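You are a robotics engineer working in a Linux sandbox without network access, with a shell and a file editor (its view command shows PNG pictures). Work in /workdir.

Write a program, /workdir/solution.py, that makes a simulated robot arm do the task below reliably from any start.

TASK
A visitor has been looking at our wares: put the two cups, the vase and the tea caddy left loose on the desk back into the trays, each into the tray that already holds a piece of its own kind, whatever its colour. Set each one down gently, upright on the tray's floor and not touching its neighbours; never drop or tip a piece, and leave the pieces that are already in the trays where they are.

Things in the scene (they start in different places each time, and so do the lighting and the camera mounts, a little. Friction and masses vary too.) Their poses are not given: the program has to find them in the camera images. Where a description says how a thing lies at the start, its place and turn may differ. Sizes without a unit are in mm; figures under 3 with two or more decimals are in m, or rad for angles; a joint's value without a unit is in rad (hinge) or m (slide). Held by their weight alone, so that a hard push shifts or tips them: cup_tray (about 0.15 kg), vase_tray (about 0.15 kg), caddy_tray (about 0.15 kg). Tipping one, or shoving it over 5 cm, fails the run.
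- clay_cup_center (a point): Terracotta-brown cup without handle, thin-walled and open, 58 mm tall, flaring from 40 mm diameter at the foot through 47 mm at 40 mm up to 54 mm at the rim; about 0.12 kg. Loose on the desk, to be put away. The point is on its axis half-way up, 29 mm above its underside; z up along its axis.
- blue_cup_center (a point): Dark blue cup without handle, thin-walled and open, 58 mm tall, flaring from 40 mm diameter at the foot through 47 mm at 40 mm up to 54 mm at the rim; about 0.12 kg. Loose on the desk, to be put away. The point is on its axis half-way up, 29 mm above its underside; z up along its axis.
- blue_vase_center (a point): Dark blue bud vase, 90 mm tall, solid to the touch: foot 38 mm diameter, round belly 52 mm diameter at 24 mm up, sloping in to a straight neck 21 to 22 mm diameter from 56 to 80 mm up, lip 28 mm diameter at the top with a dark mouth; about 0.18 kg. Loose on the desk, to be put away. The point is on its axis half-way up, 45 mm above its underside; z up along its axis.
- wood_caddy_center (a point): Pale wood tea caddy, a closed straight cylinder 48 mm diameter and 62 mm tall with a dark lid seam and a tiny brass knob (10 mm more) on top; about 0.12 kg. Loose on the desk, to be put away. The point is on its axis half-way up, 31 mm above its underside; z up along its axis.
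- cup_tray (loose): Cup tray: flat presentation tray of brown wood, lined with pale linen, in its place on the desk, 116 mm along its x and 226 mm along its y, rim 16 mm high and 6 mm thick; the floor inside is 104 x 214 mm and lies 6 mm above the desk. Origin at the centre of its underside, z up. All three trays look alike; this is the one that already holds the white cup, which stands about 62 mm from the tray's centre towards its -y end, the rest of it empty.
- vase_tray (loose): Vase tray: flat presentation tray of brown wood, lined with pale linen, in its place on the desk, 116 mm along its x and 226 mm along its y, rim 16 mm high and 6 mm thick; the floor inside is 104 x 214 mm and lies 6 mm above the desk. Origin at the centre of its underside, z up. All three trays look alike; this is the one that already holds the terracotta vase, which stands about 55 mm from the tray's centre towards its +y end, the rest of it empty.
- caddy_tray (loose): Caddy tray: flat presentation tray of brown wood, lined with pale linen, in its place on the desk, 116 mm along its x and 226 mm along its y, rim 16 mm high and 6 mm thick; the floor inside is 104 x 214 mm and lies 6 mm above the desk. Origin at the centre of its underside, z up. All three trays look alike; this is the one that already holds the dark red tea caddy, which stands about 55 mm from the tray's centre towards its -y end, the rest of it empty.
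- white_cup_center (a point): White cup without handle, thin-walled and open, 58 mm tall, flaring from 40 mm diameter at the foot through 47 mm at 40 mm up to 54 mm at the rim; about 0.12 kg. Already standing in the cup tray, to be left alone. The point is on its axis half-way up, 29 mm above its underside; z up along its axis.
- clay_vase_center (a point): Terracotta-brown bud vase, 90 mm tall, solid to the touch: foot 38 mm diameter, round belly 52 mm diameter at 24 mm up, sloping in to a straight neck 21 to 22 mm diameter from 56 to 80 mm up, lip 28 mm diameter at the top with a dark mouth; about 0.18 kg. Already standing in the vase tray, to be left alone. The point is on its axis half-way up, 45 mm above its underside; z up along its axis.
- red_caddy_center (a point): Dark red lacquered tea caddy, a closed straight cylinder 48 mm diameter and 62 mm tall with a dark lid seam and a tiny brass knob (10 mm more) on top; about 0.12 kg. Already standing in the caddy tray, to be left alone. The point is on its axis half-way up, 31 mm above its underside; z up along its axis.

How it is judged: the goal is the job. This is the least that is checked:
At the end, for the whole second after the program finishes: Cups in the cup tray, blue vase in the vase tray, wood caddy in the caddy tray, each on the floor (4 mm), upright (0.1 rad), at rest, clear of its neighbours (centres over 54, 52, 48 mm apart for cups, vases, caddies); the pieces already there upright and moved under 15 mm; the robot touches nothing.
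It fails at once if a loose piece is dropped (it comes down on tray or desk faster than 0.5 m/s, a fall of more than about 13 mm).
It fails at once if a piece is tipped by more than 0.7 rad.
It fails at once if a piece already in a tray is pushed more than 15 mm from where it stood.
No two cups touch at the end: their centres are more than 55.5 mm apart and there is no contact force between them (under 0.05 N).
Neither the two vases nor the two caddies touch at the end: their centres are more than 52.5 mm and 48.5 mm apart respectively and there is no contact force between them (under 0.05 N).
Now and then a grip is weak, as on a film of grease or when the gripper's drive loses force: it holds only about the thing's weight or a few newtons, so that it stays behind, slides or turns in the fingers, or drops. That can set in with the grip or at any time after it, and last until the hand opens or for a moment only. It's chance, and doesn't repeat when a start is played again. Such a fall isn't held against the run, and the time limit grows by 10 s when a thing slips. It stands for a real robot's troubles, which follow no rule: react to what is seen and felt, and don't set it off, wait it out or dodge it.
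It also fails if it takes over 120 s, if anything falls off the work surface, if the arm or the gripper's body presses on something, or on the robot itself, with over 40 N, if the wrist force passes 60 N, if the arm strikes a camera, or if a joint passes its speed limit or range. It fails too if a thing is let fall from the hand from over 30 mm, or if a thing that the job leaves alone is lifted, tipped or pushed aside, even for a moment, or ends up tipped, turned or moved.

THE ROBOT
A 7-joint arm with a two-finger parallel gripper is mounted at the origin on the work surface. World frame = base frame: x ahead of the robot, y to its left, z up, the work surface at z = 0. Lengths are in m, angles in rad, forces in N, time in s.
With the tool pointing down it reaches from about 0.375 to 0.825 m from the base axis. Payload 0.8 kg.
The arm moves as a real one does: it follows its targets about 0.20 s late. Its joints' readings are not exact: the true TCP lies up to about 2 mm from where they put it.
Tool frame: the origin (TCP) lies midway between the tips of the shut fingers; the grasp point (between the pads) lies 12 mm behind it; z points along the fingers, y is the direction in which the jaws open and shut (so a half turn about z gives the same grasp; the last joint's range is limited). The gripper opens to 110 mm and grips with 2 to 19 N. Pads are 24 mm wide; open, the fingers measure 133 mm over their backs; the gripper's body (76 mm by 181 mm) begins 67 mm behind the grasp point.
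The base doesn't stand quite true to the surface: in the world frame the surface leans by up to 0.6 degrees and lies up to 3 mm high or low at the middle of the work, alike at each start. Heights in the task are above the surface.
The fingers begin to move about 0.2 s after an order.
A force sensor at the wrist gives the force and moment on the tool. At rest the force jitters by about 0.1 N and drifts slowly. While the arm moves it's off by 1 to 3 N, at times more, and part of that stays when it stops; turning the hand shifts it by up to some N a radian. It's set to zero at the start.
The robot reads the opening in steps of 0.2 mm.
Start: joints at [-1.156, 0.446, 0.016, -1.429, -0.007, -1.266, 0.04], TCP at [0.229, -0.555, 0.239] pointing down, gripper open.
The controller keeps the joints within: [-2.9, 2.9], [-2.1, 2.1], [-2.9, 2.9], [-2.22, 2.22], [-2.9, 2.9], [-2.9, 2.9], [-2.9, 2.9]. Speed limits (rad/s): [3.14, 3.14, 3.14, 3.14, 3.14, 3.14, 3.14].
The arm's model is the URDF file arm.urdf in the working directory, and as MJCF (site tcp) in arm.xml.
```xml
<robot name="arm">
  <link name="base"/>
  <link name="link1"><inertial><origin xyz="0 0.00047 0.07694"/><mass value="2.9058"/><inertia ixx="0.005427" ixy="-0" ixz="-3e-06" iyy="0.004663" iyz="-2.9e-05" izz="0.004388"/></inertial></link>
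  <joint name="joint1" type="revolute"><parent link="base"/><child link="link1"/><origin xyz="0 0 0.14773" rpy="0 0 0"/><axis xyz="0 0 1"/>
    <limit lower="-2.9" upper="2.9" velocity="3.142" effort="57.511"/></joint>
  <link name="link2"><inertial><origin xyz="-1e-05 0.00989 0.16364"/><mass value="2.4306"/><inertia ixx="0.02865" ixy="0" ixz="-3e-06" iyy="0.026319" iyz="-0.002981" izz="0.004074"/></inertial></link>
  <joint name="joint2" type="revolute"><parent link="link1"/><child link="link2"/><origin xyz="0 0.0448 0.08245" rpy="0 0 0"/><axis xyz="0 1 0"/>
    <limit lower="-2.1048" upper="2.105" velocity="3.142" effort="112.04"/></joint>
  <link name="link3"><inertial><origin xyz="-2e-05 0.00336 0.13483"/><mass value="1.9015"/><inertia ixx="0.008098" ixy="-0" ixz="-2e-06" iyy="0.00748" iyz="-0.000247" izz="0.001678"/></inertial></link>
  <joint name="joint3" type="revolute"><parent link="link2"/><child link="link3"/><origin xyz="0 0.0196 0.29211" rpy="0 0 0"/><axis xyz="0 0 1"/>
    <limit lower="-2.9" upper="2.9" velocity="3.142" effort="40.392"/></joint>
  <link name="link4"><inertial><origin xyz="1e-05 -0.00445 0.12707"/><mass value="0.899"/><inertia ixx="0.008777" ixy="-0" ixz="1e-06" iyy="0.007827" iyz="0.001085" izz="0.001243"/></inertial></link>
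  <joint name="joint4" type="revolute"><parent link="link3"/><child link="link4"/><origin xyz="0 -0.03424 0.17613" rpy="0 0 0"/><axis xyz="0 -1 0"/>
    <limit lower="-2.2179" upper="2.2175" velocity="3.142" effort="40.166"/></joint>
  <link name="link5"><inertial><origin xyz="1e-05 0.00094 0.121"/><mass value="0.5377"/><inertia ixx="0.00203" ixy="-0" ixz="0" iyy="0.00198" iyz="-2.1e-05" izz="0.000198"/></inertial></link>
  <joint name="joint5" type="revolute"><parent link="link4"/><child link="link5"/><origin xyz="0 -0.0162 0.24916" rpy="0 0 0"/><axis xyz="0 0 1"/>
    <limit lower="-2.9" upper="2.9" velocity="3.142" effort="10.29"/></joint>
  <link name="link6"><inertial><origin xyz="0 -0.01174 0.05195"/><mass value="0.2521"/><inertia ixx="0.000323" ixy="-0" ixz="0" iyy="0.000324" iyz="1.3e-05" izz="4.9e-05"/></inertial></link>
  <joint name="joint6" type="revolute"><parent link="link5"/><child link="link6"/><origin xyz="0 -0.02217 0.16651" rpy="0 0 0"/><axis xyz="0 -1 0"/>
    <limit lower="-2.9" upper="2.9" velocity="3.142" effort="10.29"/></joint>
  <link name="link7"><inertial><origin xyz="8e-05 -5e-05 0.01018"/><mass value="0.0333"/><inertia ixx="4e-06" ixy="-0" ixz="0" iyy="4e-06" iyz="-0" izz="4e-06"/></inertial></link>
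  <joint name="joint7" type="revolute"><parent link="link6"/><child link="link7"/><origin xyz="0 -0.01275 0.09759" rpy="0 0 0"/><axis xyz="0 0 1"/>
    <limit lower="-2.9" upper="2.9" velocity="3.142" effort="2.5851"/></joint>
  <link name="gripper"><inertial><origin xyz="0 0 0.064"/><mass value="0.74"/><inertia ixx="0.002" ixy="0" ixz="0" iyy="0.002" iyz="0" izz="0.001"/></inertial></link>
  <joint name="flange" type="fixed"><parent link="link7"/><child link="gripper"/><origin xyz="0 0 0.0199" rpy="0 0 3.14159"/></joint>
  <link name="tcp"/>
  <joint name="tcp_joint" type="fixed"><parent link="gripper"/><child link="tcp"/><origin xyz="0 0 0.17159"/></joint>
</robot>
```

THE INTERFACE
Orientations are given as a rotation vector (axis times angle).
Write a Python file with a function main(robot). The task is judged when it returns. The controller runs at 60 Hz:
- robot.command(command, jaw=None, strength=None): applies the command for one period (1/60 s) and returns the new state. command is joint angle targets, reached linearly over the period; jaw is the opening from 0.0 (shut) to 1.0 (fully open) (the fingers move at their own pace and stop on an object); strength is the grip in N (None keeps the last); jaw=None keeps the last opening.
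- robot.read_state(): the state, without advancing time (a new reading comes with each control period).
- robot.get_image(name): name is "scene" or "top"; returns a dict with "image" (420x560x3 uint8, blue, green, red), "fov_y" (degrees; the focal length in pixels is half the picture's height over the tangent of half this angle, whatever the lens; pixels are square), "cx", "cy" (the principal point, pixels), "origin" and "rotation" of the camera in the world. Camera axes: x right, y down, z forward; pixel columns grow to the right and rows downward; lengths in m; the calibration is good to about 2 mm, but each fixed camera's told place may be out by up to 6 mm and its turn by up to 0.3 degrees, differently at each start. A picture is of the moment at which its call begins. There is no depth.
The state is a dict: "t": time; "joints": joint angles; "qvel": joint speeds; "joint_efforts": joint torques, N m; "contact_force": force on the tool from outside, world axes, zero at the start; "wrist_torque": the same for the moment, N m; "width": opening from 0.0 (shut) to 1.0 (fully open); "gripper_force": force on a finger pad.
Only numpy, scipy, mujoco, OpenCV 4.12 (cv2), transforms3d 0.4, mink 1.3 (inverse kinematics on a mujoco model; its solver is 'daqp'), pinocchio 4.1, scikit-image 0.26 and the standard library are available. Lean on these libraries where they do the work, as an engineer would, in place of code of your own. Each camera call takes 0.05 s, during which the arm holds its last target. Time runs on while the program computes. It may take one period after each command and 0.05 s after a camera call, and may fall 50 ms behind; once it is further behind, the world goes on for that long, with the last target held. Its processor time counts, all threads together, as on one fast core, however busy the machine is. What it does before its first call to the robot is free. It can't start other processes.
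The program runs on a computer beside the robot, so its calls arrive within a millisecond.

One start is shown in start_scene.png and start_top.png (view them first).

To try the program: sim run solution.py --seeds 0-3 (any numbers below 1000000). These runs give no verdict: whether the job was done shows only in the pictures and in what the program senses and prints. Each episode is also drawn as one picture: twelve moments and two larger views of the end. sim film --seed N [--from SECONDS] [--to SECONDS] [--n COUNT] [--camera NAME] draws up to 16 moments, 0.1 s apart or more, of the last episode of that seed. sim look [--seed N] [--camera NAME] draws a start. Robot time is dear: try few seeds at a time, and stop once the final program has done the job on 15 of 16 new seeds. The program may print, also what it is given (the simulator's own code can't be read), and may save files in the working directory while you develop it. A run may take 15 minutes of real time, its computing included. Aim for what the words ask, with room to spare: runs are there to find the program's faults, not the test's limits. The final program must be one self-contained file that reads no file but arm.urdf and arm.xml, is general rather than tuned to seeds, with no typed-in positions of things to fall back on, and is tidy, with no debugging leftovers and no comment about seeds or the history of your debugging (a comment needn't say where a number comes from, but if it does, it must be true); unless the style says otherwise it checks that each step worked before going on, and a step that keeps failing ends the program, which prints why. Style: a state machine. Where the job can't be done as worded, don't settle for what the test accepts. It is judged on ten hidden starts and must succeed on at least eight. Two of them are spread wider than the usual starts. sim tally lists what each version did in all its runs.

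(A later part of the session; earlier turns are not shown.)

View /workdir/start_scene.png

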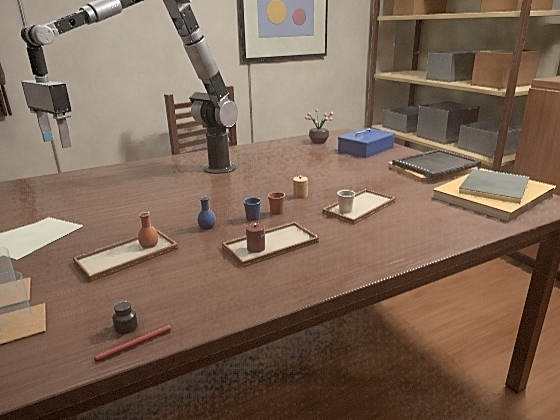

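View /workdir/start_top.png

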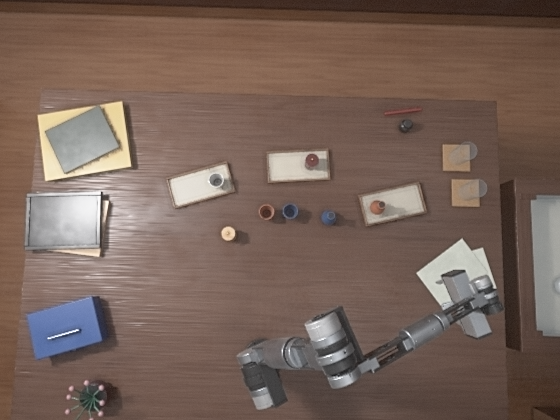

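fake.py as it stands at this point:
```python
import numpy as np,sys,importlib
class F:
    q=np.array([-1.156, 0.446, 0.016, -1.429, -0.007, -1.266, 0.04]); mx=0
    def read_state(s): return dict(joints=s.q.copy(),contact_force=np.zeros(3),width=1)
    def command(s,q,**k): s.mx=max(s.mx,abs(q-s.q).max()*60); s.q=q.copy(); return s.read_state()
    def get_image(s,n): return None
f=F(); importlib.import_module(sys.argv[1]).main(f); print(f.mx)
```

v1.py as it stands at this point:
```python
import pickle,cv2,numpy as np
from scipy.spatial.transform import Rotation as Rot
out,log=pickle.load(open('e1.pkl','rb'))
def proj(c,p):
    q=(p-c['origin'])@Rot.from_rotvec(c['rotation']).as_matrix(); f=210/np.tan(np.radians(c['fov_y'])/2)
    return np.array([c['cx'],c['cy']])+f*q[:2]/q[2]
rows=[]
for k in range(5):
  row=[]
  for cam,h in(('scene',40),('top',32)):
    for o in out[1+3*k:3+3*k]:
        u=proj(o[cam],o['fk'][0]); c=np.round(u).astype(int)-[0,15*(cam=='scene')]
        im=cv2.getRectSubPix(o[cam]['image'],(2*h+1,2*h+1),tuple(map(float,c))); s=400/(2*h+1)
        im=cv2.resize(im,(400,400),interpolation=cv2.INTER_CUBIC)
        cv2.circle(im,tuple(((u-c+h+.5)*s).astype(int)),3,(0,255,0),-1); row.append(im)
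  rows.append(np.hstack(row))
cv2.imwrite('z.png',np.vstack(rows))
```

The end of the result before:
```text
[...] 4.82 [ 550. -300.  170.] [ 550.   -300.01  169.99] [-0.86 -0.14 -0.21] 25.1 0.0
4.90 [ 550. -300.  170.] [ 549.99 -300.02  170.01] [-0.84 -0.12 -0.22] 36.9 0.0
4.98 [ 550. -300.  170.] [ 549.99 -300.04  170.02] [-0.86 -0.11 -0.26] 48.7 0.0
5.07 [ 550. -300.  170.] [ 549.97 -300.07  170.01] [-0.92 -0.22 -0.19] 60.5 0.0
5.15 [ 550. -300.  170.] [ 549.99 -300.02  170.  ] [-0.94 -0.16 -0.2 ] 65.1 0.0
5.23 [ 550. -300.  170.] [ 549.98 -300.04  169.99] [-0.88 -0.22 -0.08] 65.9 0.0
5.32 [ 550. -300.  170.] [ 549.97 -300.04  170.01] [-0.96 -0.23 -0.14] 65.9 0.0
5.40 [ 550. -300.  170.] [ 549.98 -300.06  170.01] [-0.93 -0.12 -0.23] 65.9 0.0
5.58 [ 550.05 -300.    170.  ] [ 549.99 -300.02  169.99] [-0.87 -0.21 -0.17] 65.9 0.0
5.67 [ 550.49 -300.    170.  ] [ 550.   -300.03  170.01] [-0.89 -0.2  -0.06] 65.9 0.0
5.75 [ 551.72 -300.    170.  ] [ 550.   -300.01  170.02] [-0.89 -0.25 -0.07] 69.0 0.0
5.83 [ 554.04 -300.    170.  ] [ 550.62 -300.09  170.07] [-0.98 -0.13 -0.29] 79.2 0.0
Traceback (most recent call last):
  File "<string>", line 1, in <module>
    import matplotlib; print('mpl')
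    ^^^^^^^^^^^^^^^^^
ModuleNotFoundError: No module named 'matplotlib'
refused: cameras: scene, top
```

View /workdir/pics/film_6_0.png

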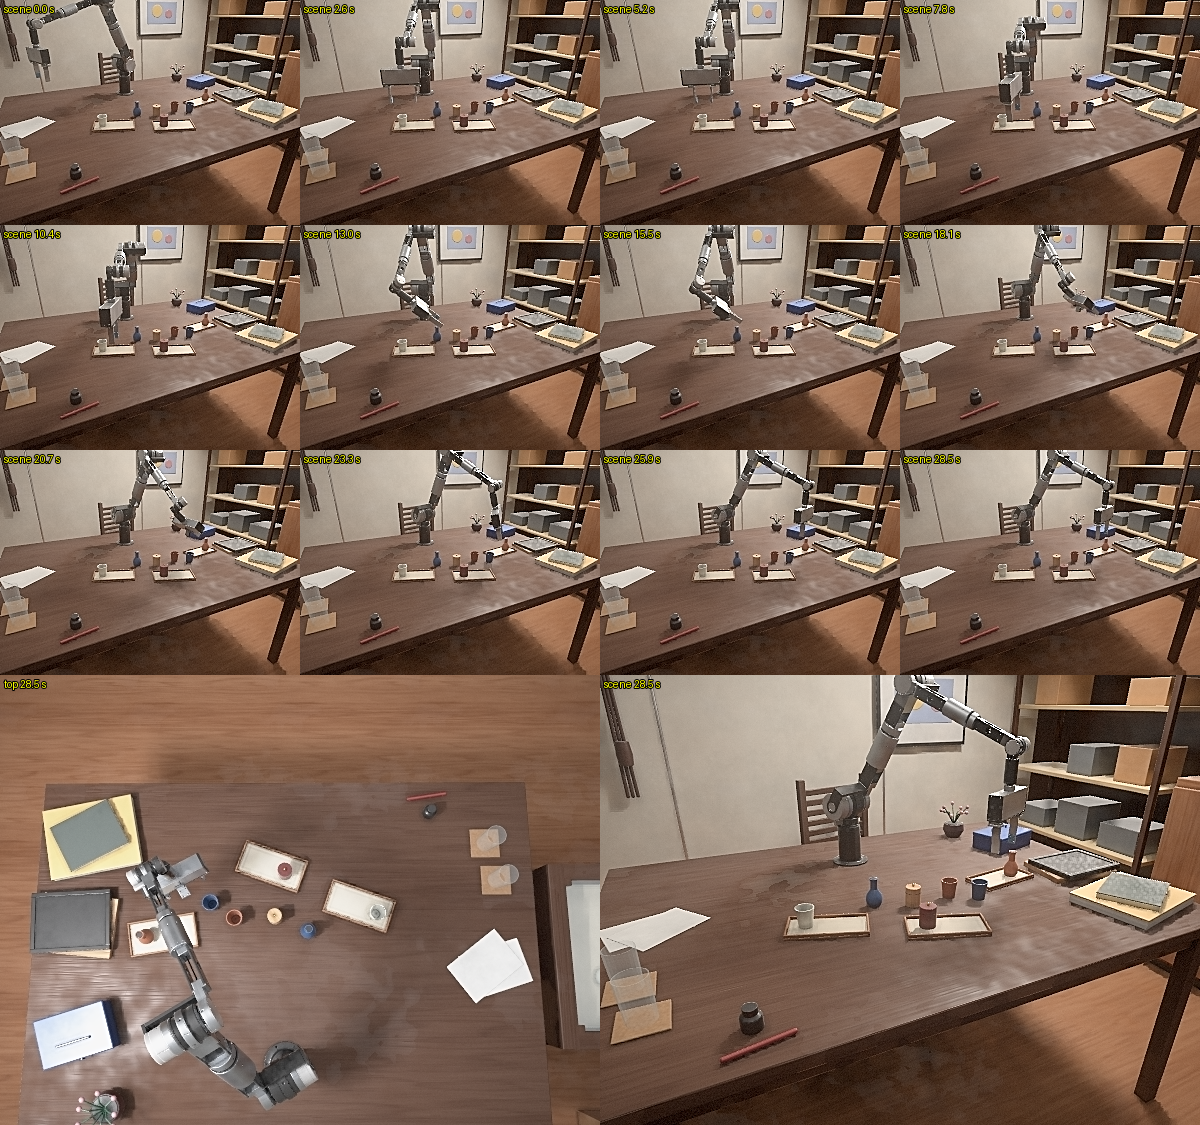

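```bash
cd /workdir; cat armlib.py > e2.py; cat >> e2.py <<'E'
import pickle,time
def main(robot):
    a=A(robot); out=[]
    def snap():
        out.append(dict(top=robot.get_image('top'),scene=robot.get_image('scene'),s=a.s,fk=a.fk(a.s['joints'])))
    snap();snap()
    a.move((.50,-.22,.16),down(.75,1.),2.3,jaw=.7); a.wait(.6); snap(); a.wait(.95,jaw=0); snap(); print(a.q.round(2))
    a.move((.50,0,.18),down(0,0),1.6)
    a.move((.50,.22,.16),down(-.9,1.),1.6); a.wait(.6); snap(); a.wait(.95,jaw=.7); snap(); print(a.q.round(2))
    if out[0]['top']:
        pickle.dump(out,open('cal/%d.pkl'%(out[0]['top']['origin'][0]*1e7),'wb')); print(int(out[0]['top']['origin'][0]*1e7))
E
mkdir -p cal; python fake.py e2
```

```text
[-0.89  0.52  0.02 -1.85  1.11 -1.2  -2.29]
[ 0.86  0.58  0.02 -1.89 -1.06 -1.25  2.45]
3.8300325624923337
```

```bash
cd /workdir; sed -i '/a.move((.50,0,.18)/d; s/down(-.9,1.),1.6)/down(np.pi-.9,-1.),2.3)/' e2.py; python fake.py e2 && sim run e2.py --seeds 4-11 | grep -v '^ *\['
```

```text
[-0.89  0.52  0.02 -1.85  1.11 -1.2  -2.29]
[ 0.86  0.58  0.02 -1.89 -1.06 -1.26 -0.69]
4.809951737615057
seed 4: stopped at 5.45 s: joint 5 passed its speed limit (5.45 s)
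  peaks (forces smoothed over 0.04 s; joint_speed as a share of its limit): {'wrist_N': 0.51, 'joint_speed': 1.11}
  printed:
seed 5: stopped at 5.45 s: joint 5 passed its speed limit (5.45 s)
  peaks (forces smoothed over 0.04 s; joint_speed as a share of its limit): {'wrist_N': 0.51, 'joint_speed': 1.11}
  printed:
seed 6: stopped at 5.45 s: joint 5 passed its speed limit (5.45 s)
  peaks (forces smoothed over 0.04 s; joint_speed as a share of its limit): {'wrist_N': 0.51, 'joint_speed': 1.11}
  printed:
seed 7: stopped at 5.45 s: joint 5 passed its speed limit (5.45 s)
  peaks (forces smoothed over 0.04 s; joint_speed as a share of its limit): {'wrist_N': 0.51, 'joint_speed': 1.11}
  printed:
seed 8: stopped at 5.45 s: joint 5 passed its speed limit (5.45 s)
  peaks (forces smoothed over 0.04 s; joint_speed as a share of its limit): {'wrist_N': 0.51, 'joint_speed': 1.11}
  printed:
seed 9: stopped at 5.45 s: joint 5 passed its speed limit (5.45 s)
  peaks (forces smoothed over 0.04 s; joint_speed as a share of its limit): {'wrist_N': 0.51, 'joint_speed': 1.11}
  printed:
seed 10: stopped at 5.45 s: joint 5 passed its speed limit (5.45 s)
  peaks (forces smoothed over 0.04 s; joint_speed as a share of its limit): {'wrist_N': 0.51, 'joint_speed': 1.11}
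  printed:
seed 11: stopped at 5.45 s: joint 5 passed its speed limit (5.45 s)
  peaks (forces smoothed over 0.04 s; joint_speed as a share of its limit): {'wrist_N': 0.51, 'joint_speed': 1.11}
  printed:
seed 4 drawn, picture: /workdir/pics/film_14_4.png
seed 5 drawn, picture: /workdir/pics/film_14_5.png
seed 6 drawn, picture: /workdir/pics/film_14_6.png
seed 7 drawn, picture: /workdir/pics/film_14_7.png
seed 8 drawn, picture: /workdir/pics/film_14_8.png
seed 9 drawn, picture: /workdir/pics/film_14_9.png
seed 10 drawn, picture: /workdir/pics/film_14_10.png
seed 11 drawn, picture: /workdir/pics/film_14_11.png
8 run
```

```bash
cd /workdir; cat armlib.py > e2.py; cat >> e2.py <<'E'
import pickle,time
def main(robot):
    a=A(robot); out=[]
    def snap():
        out.append(dict(top=robot.get_image('top'),scene=robot.get_image('scene'),s=a.s,fk=a.fk(a.s['joints'])))
    def jm(q,**k):
        q0=a.q.copy(); q=np.array(q); n=int(60*max(1.5,abs(q-q0).max()*1.875/2.2)); z=1
        for i in range(1,n+1):
            u=i/n; a.q=q0+(q-q0)*u**3*(10-15*u+6*u*u); a.step(**k); z=min(z,a.fk(a.q)[0][2])
        print(n/60,z,a.fk(a.q)[0])
    snap();snap()
    jm([-0.89,0.52,0.02,-1.85,1.11,-1.2,0.85],jaw=.7); a.wait(.6); snap(); a.wait(.95,jaw=0); snap()
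    jm([ 0.86,0.58,0.02,-1.89,-1.06,-1.26,-0.69]); a.wait(.6); snap(); a.wait(.95,jaw=.7); snap()
    if out[0]['top']:
        pickle.dump(out,open('cal/%d.pkl'%(out[0]['top']['origin'][0]*1e7),'wb')); print(int(out[0]['top']['origin'][0]*1e7))
E
python fake.py e2
```

```text
1.5 0.15652990204830197 [ 0.49812226 -0.21953163  0.15992996]
1.8333333333333333 0.06336139643148567 [0.49971312 0.22143686 0.15914839]
2.218829124389168
```

```bash
cd /workdir; python - <<'E'
s=open('e2.py').read()
s=s.replace("def jm(q,**k):","def jm(q,via=None,**k):").replace("a.q=q0+(q-q0)*u**3*(10-15*u+6*u*u);","w=u**3*(10-15*u+6*u*u); a.q=q0+(q-q0)*w+(0 if via is None else (np.array(via)-(q+q0)/2)*4*w*(1-w));")
s=s.replace("-1.26,-0.69])","-1.26,-0.69],[0,.4,.02,-1.6,0,-1.15,0])")
open('e2.py','w').write(s)
E
python fake.py e2
```

```text
1.5 0.15652990204830208 [ 0.49812226 -0.21953163  0.15992996]
1.8333333333333333 0.15914838775607404 [0.49971312 0.22143686 0.15914839]
2.2211142836187743
```

```bash
cd /workdir; sim run e2.py --seeds 4-11 | grep -v drawn | grep -v '\['; cat > v1.py <<'E'
import pickle,cv2,numpy as np,glob
from scipy.spatial.transform import Rotation as Rot
def proj(c,p):
    q=(p-c['origin'])@Rot.from_rotvec(c['rotation']).as_matrix(); f=210/np.tan(np.radians(c['fov_y'])/2)
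    return np.array([c['cx'],c['cy']])+f*q[:2]/q[2]
rows=[];al=[]
for f in sorted(glob.glob('cal/*')):
  out=pickle.load(open(f,'rb'))
  al.append(cv2.resize(np.hstack([out[0]['top']['image'][110:290,90:480],out[0]['scene']['image'][130:310,50:450]]),None,fx=2,fy=2,interpolation=cv2.INTER_CUBIC))
  row=[]
  for k in (2,4):
   for cam,h in(('scene',28),('top',22)):
        o=out[k]
        u=proj(o[cam],o['fk'][0]); c=np.round(u).astype(int)
        for src in (o[cam]['image'],np.clip(cv2.absdiff(o[cam]['image'],out[k+1][cam]['image'])*3.,0,255).astype('u1')):
            im=cv2.getRectSubPix(src,(2*h+1,2*h+1),tuple(map(float,c))); s=220/(2*h+1)
            im=cv2.resize(im,(220,220),interpolation=cv2.INTER_CUBIC)
            cv2.circle(im,tuple(((u-c+h+.5)*s).astype(int)),2,(0,255,0),-1); row.append(im)
  rows.append(np.hstack(row))
cv2.imwrite('z.png',np.vstack(rows)); cv2.imwrite('all.png',np.vstack(al[:4])); cv2.imwrite('all2.png',np.vstack(al[4:]))
E
python v1.py
```

View /workdir/z.png

View /workdir/all.png

View /workdir/all2.png

```text
seed 4: ran (8.33 s)
  peaks (forces smoothed over 0.04 s; joint_speed as a share of its limit): {'wrist_N': 1.32, 'joint_speed': 0.68}
  printed:
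    2765141
seed 5: ran (8.33 s)
  peaks (forces smoothed over 0.04 s; joint_speed as a share of its limit): {'wrist_N': 1.32, 'joint_speed': 0.68}
  printed:
    2854095
seed 6: ran (8.33 s)
  peaks (forces smoothed over 0.04 s; joint_speed as a share of its limit): {'wrist_N': 1.32, 'joint_speed': 0.68}
  printed:
    3125765
seed 7: ran (8.33 s)
  peaks (forces smoothed over 0.04 s; joint_speed as a share of its limit): {'wrist_N': 1.32, 'joint_speed': 0.68}
  printed:
    2722515
seed 8: ran (8.33 s)
  peaks (forces smoothed over 0.04 s; joint_speed as a share of its limit): {'wrist_N': 1.32, 'joint_speed': 0.68}
  printed:
    3074098
seed 9: ran (8.33 s)
  peaks (forces smoothed over 0.04 s; joint_speed as a share of its limit): {'wrist_N': 1.33, 'joint_speed': 0.68}
  printed:
    2858241
seed 10: ran (8.33 s)
  peaks (forces smoothed over 0.04 s; joint_speed as a share of its limit): {'wrist_N': 1.33, 'joint_speed': 0.68}
  printed:
    3122658
seed 11: ran (8.33 s)
  peaks (forces smoothed over 0.04 s; joint_speed as a share of its limit): {'wrist_N': 1.32, 'joint_speed': 0.68}
  printed:
    2824207
8 run
```

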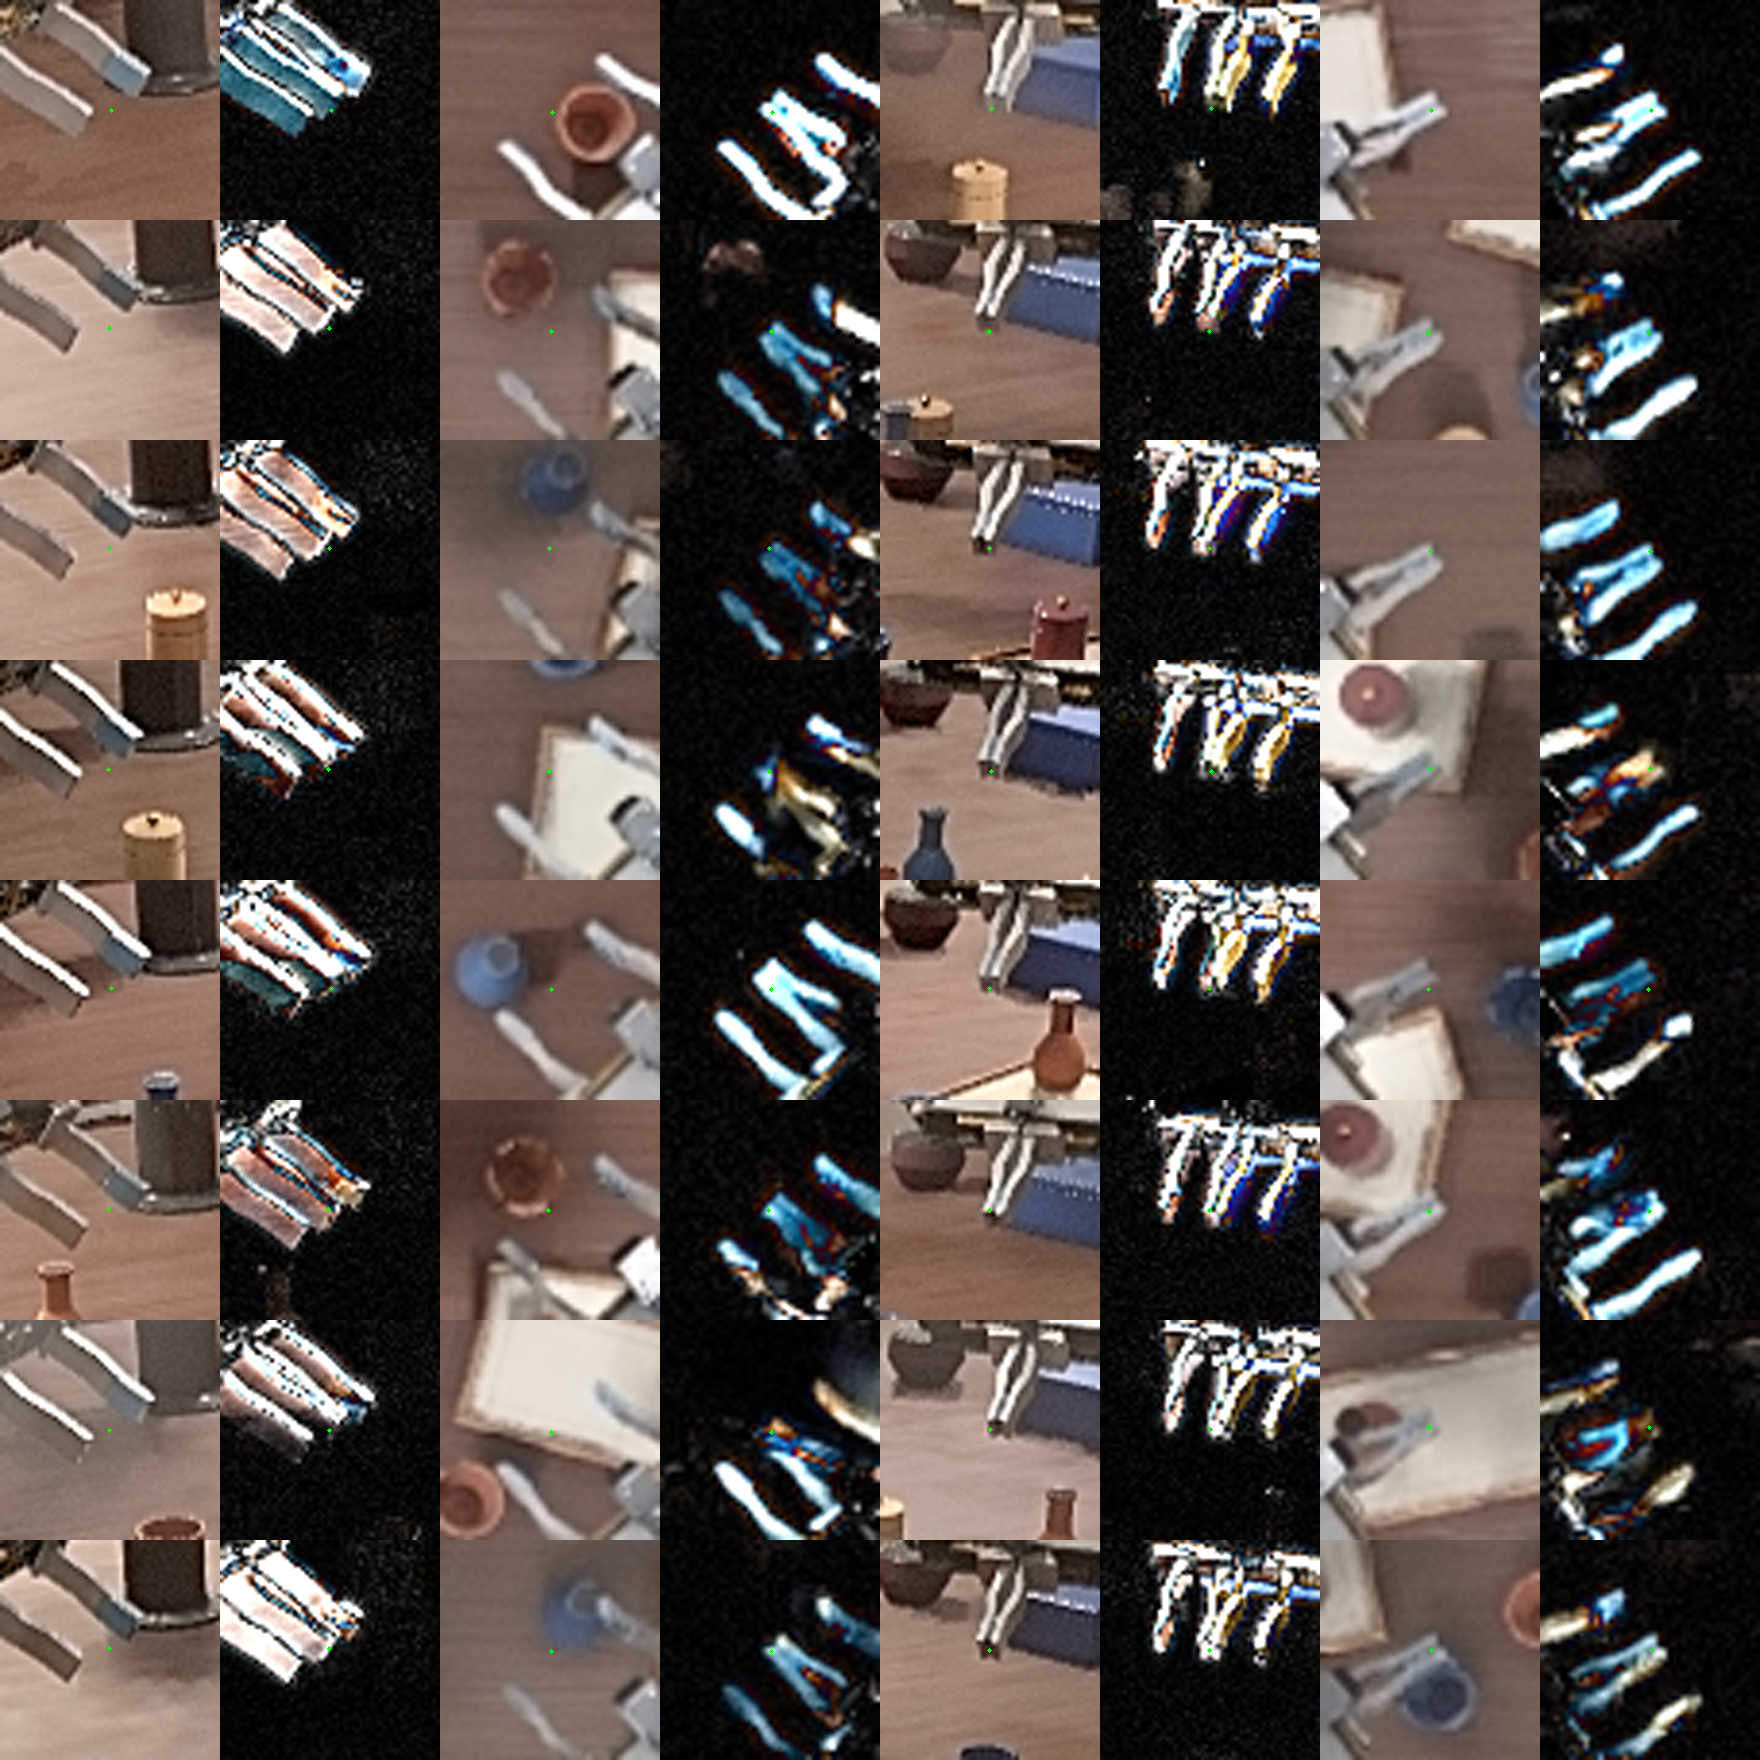

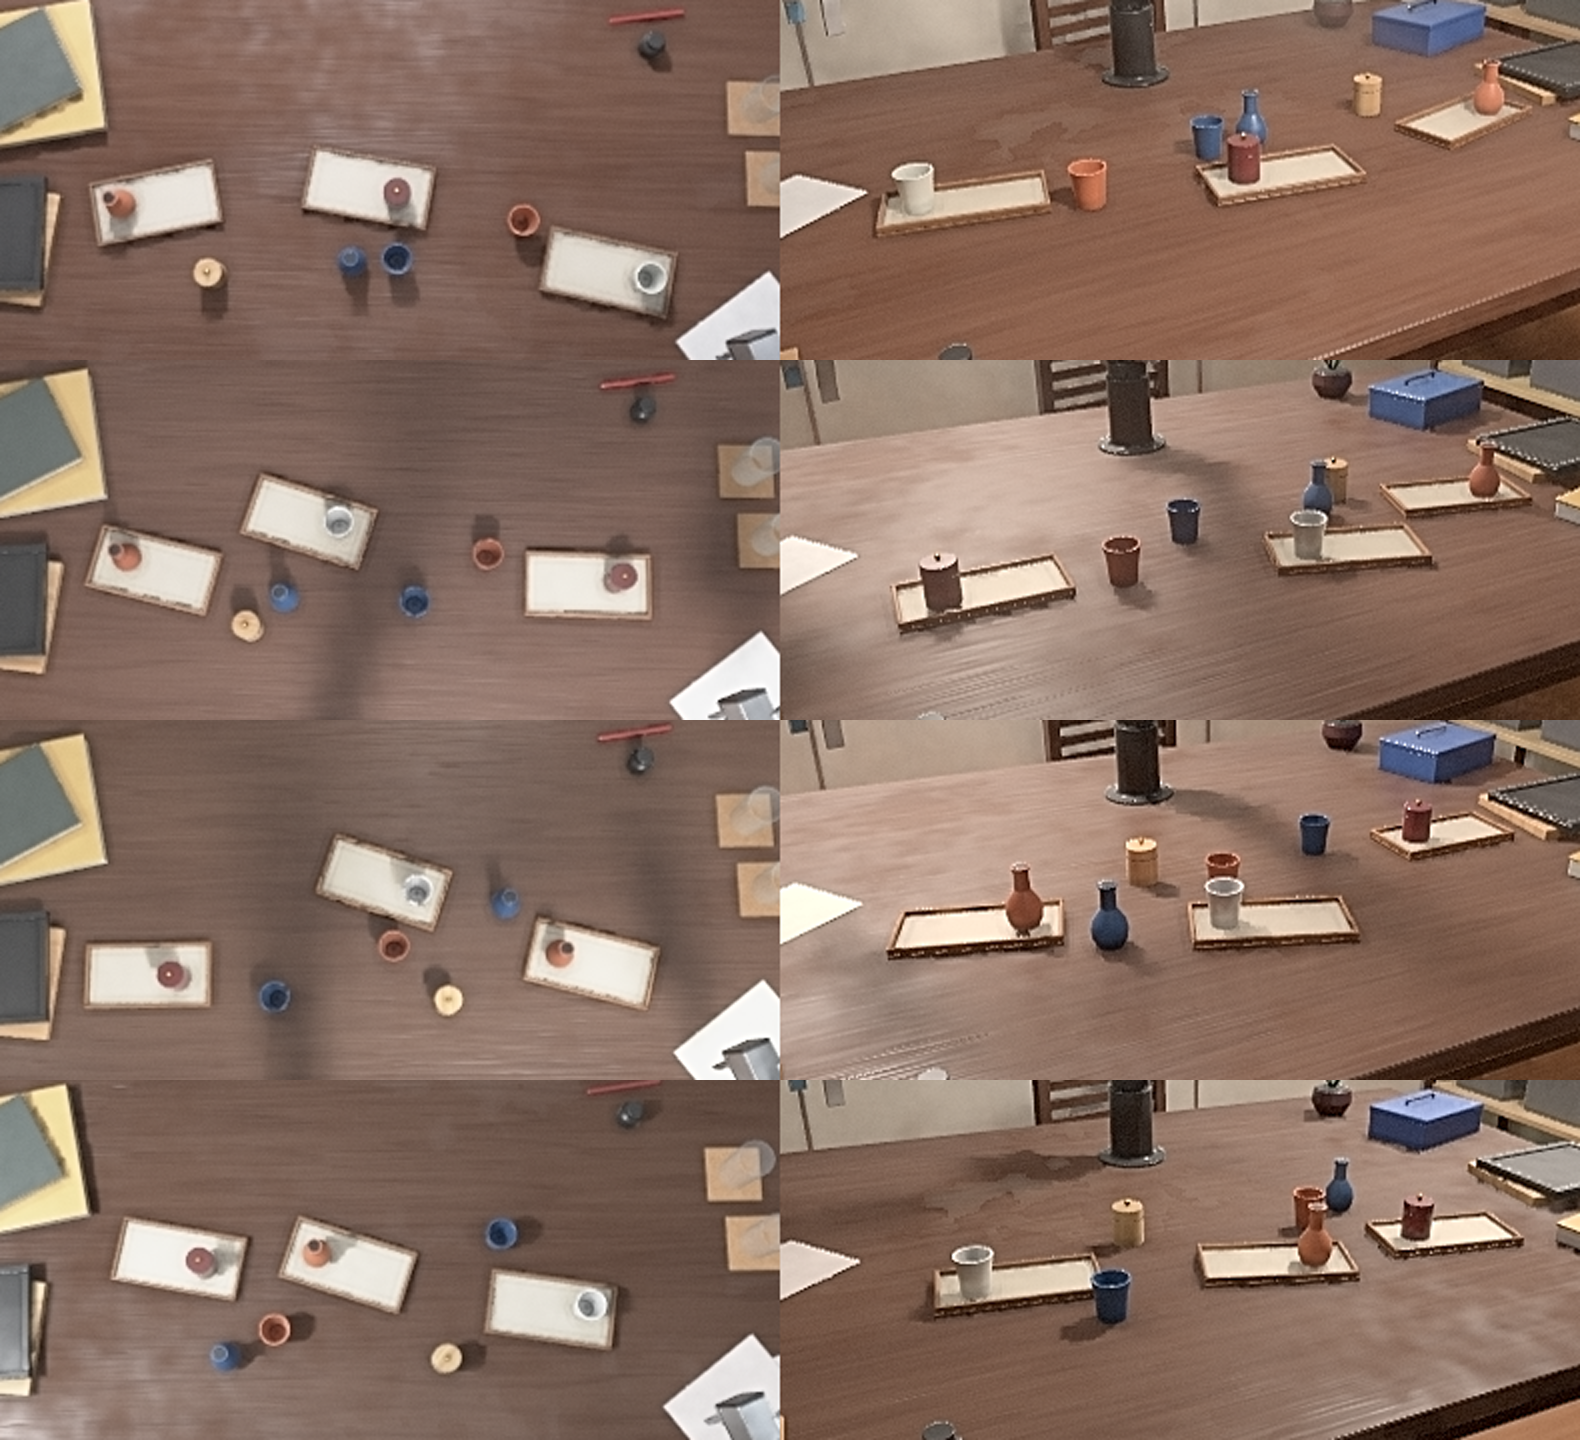

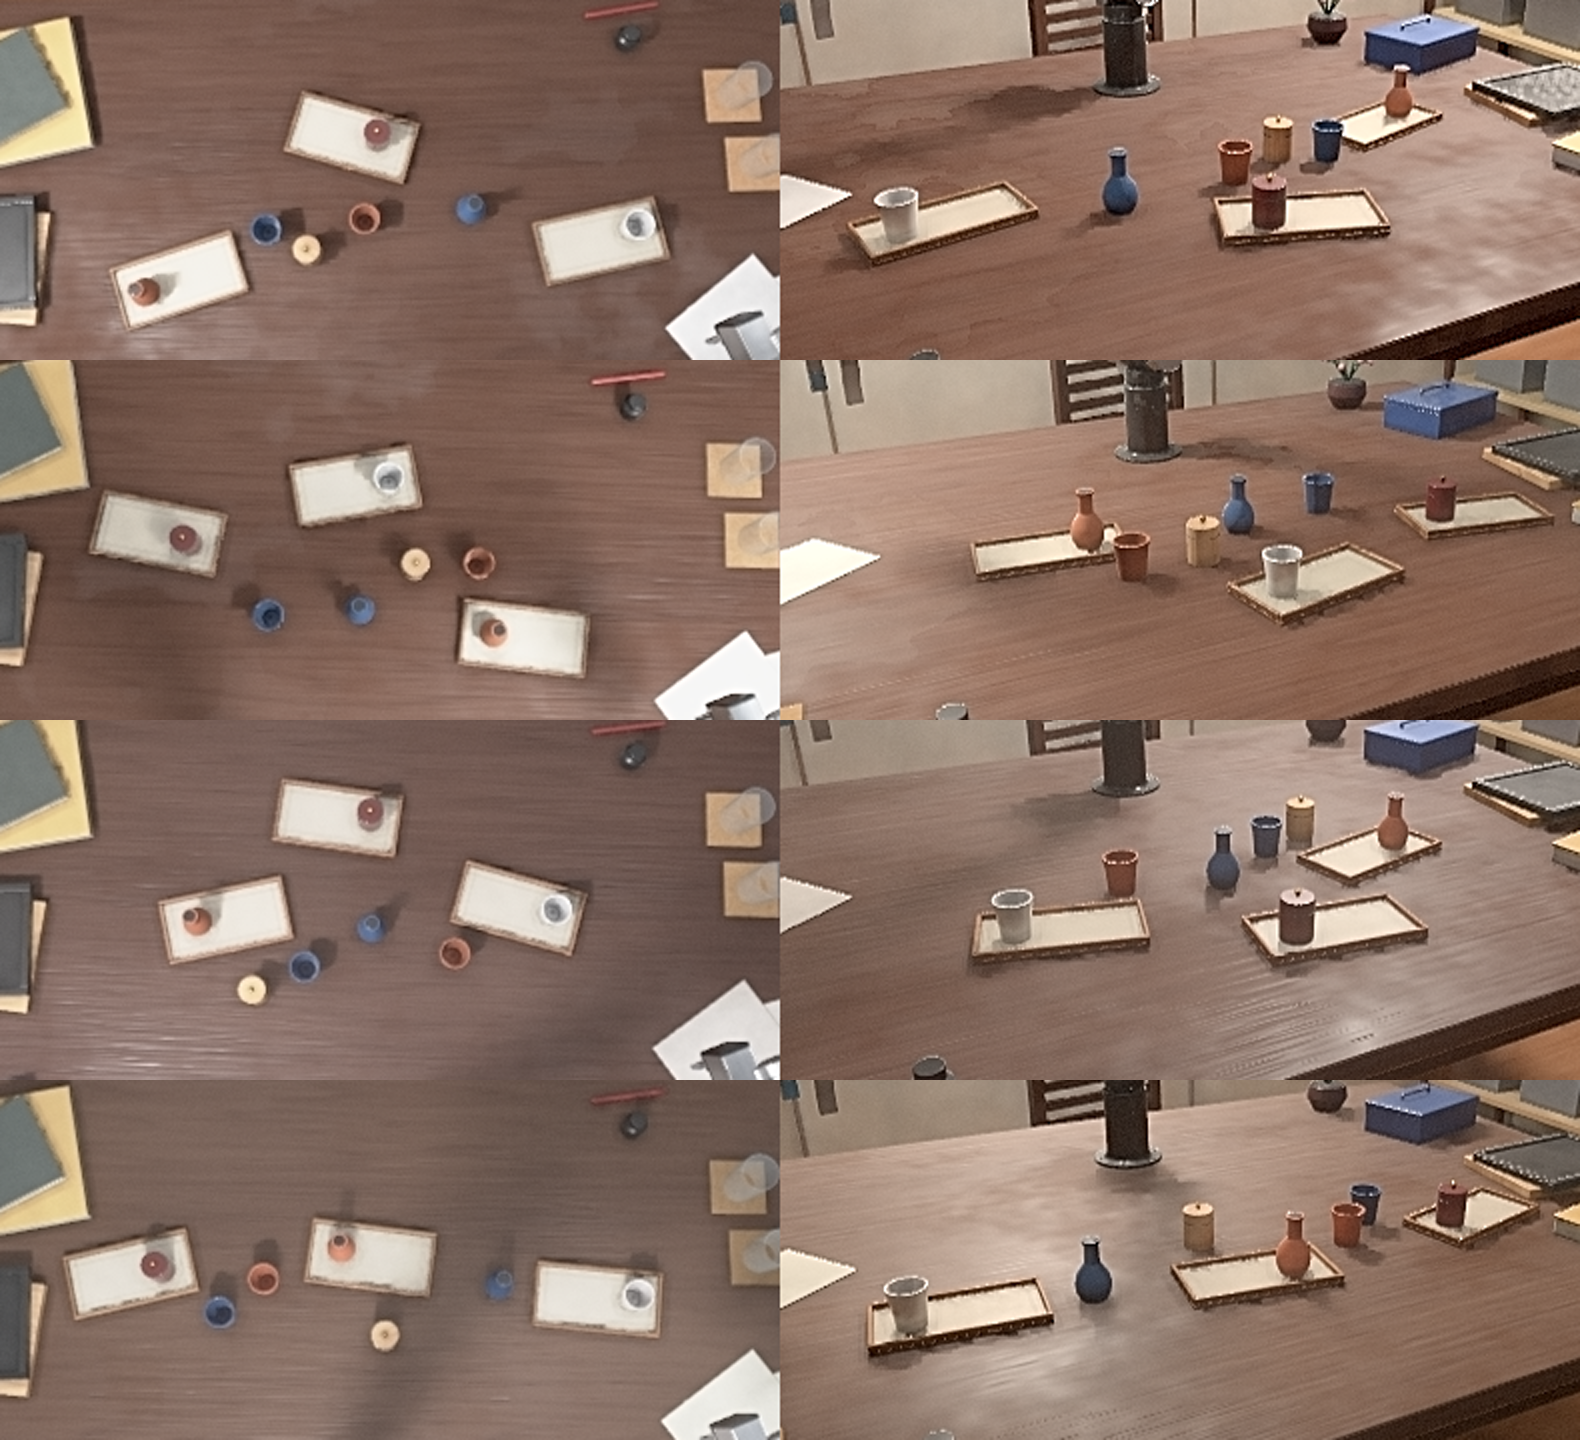

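```bash
cd /workdir; cat > v2.py <<'E'
import pickle,cv2,numpy as np,glob
fs=sorted(glob.glob('cal/*'))
pts={0:dict(clay=(523,220),vase=(122,208),red=(396,196),wood=(203,268),blue=(397,259),bv=(352,268),lin=(170,195),desk=(450,320),glare=(380,80),white=(648,277),rim=(428,200)),
1:dict(clay=(487,193),vase=(128,200),red=(620,220),wood=(243,262),blue=(414,242),bv=(284,242),lin=(170,215),desk=(450,320),glare=(330,320),white=(338,162),rim=(650,225)),
5:dict(clay=(479,203),vase=(492,275),red=(181,180),wood=(410,200),blue=(268,254),bv=(360,254),lin=(130,170),desk=(250,320),glare=(330,60),white=(388,118),rim=(650,225))}
sp={0:dict(clay=(1087,190),vase=(1490,100),red=(1244,165),wood=(1367,102),blue=(1207,140),bv=(1252,125),lin=(1300,170),desk=(1100,260),white=(913,195),rim=(1000,222)),
1:dict(clay=(1122,210),vase=(1484,120),red=(940,230),wood=(1338,120),blue=(1184,165),bv=(1317,138),lin=(1030,220),desk=(1100,260),white=(1309,182),glare=(950,130)),
6:dict(clay=(1120,160),vase=(1393,112),red=(1296,205),wood=(1300,105),blue=(1266,122),bv=(1222,152),lin=(1350,205),desk=(1100,260),white=(1012,205),glare=(1300,300))}
for cam,P,off in(('top',pts,(90,110)),('scene',sp,(50-390,130))):
 for n in P[0]:
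  s=''
  for k in P:
    if n not in P[k]: continue
    im=pickle.load(open(fs[k],'rb'))[0][cam]['image']; x,y=P[k][n]; x=x//2+off[0]; y=y//2+off[1]
    r=0 if n=='rim' else 2
    c=im[y-r:y+r+1,x-r:x+r+1].reshape(-1,3).mean(0); l=np.log(c+8)
    s+='  %3d %3d %3d a=%5.2f b=%5.2f |'%(*c,l[2]-l[1],l[1]-l[0])
  print(cam,'%6s'%n,s)
rows=[]
for f in fs[:2]+fs[4:7]:
    im=pickle.load(open(f,'rb'))[0]['top']['image'][120:280,110:460]; l=np.log(im+8.)
    rows.append(np.hstack([(l[...,2]-l[...,1]+.1)*350,(l[...,1]-l[...,0]+.1)*500]))
cv2.imwrite('z.png',cv2.resize(np.clip(np.vstack(rows),0,255).astype('u1'),None,fx=2,fy=2))
E
python v2.py
```

View /workdir/z.png

```text
top   clay    34  46  91 a= 0.60 b= 0.25 |   49  60 103 a= 0.48 b= 0.18 |   33  44  81 a= 0.52 b= 0.24 |
top   vase    72  91 144 a= 0.42 b= 0.21 |  106 127 192 a= 0.40 b= 0.17 |  107 127 176 a= 0.30 b= 0.16 |
top    red    95  97 135 a= 0.31 b= 0.02 |  101 105 147 a= 0.32 b= 0.03 |   79  85 125 a= 0.35 b= 0.06 |
top   wood   146 183 217 a= 0.16 b= 0.21 |  127 167 204 a= 0.19 b= 0.25 |  152 188 219 a= 0.14 b= 0.20 |
top   blue    60  45  38 a=-0.13 b=-0.25 |   76  56  45 a=-0.19 b=-0.28 |   65  46  36 a=-0.20 b=-0.29 |
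top     bv    87  66  59 a=-0.10 b=-0.24 |  154 117  95 a=-0.19 b=-0.26 |  150 118 100 a=-0.15 b=-0.22 |
top    lin   220 228 233 a= 0.02 b= 0.03 |  216 225 231 a= 0.02 b= 0.04 |  184 198 205 a= 0.03 b= 0.07 |
top   desk    90  99 126 a= 0.23 b= 0.09 |  114 124 151 a= 0.19 b= 0.08 |   91 103 132 a= 0.23 b= 0.11 |
top  glare   105 114 143 a= 0.21 b= 0.08 |   82  90 111 a= 0.19 b= 0.08 |   75  87 117 a= 0.27 b= 0.13 |
top  white    93  97  96 a=-0.01 b= 0.04 |  125 125 125 a=-0.00 b= 0.01 |  122 122 121 a=-0.00 b=-0.00 |
top    rim   117 130 153 a= 0.15 b= 0.10 |  101 118 147 a= 0.21 b= 0.14 |   92 103 134 a= 0.25 b= 0.10 |
scene   clay    72 102 178 a= 0.52 b= 0.31 |   45  57  92 a= 0.43 b= 0.20 |   54  68 110 a= 0.44 b= 0.21 |
scene   vase   103 134 209 a= 0.43 b= 0.24 |   56  75 129 a= 0.49 b= 0.26 |   70  91 141 a= 0.41 b= 0.23 |
scene    red    61  68 129 a= 0.58 b= 0.10 |   54  63  91 a= 0.33 b= 0.14 |   55  64  90 a= 0.31 b= 0.13 |
scene   wood   116 158 202 a= 0.23 b= 0.29 |   59  80 110 a= 0.29 b= 0.28 |   79 101 130 a= 0.23 b= 0.23 |
scene   blue   106  83  72 a=-0.13 b=-0.23 |   55  51  58 a= 0.11 b=-0.06 |   71  66  73 a= 0.08 b=-0.06 |
scene     bv   168 141 127 a=-0.10 b=-0.16 |   85  71  68 a=-0.04 b=-0.16 |   83  74  76 a= 0.02 b=-0.10 |
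scene    lin   191 215 234 a= 0.08 b= 0.11 |  207 229 247 a= 0.07 b= 0.10 |  202 221 236 a= 0.06 b= 0.09 |
scene   desk    74  93 135 a= 0.34 b= 0.21 |  134 147 172 a= 0.15 b= 0.09 |   97 109 136 a= 0.20 b= 0.11 |
scene  white   164 183 197 a= 0.07 b= 0.10 |   89 104 121 a= 0.14 b= 0.14 |   99 113 129 a= 0.13 b= 0.12 |
scene    rim    68  86 123 a= 0.33 b= 0.21 |
```

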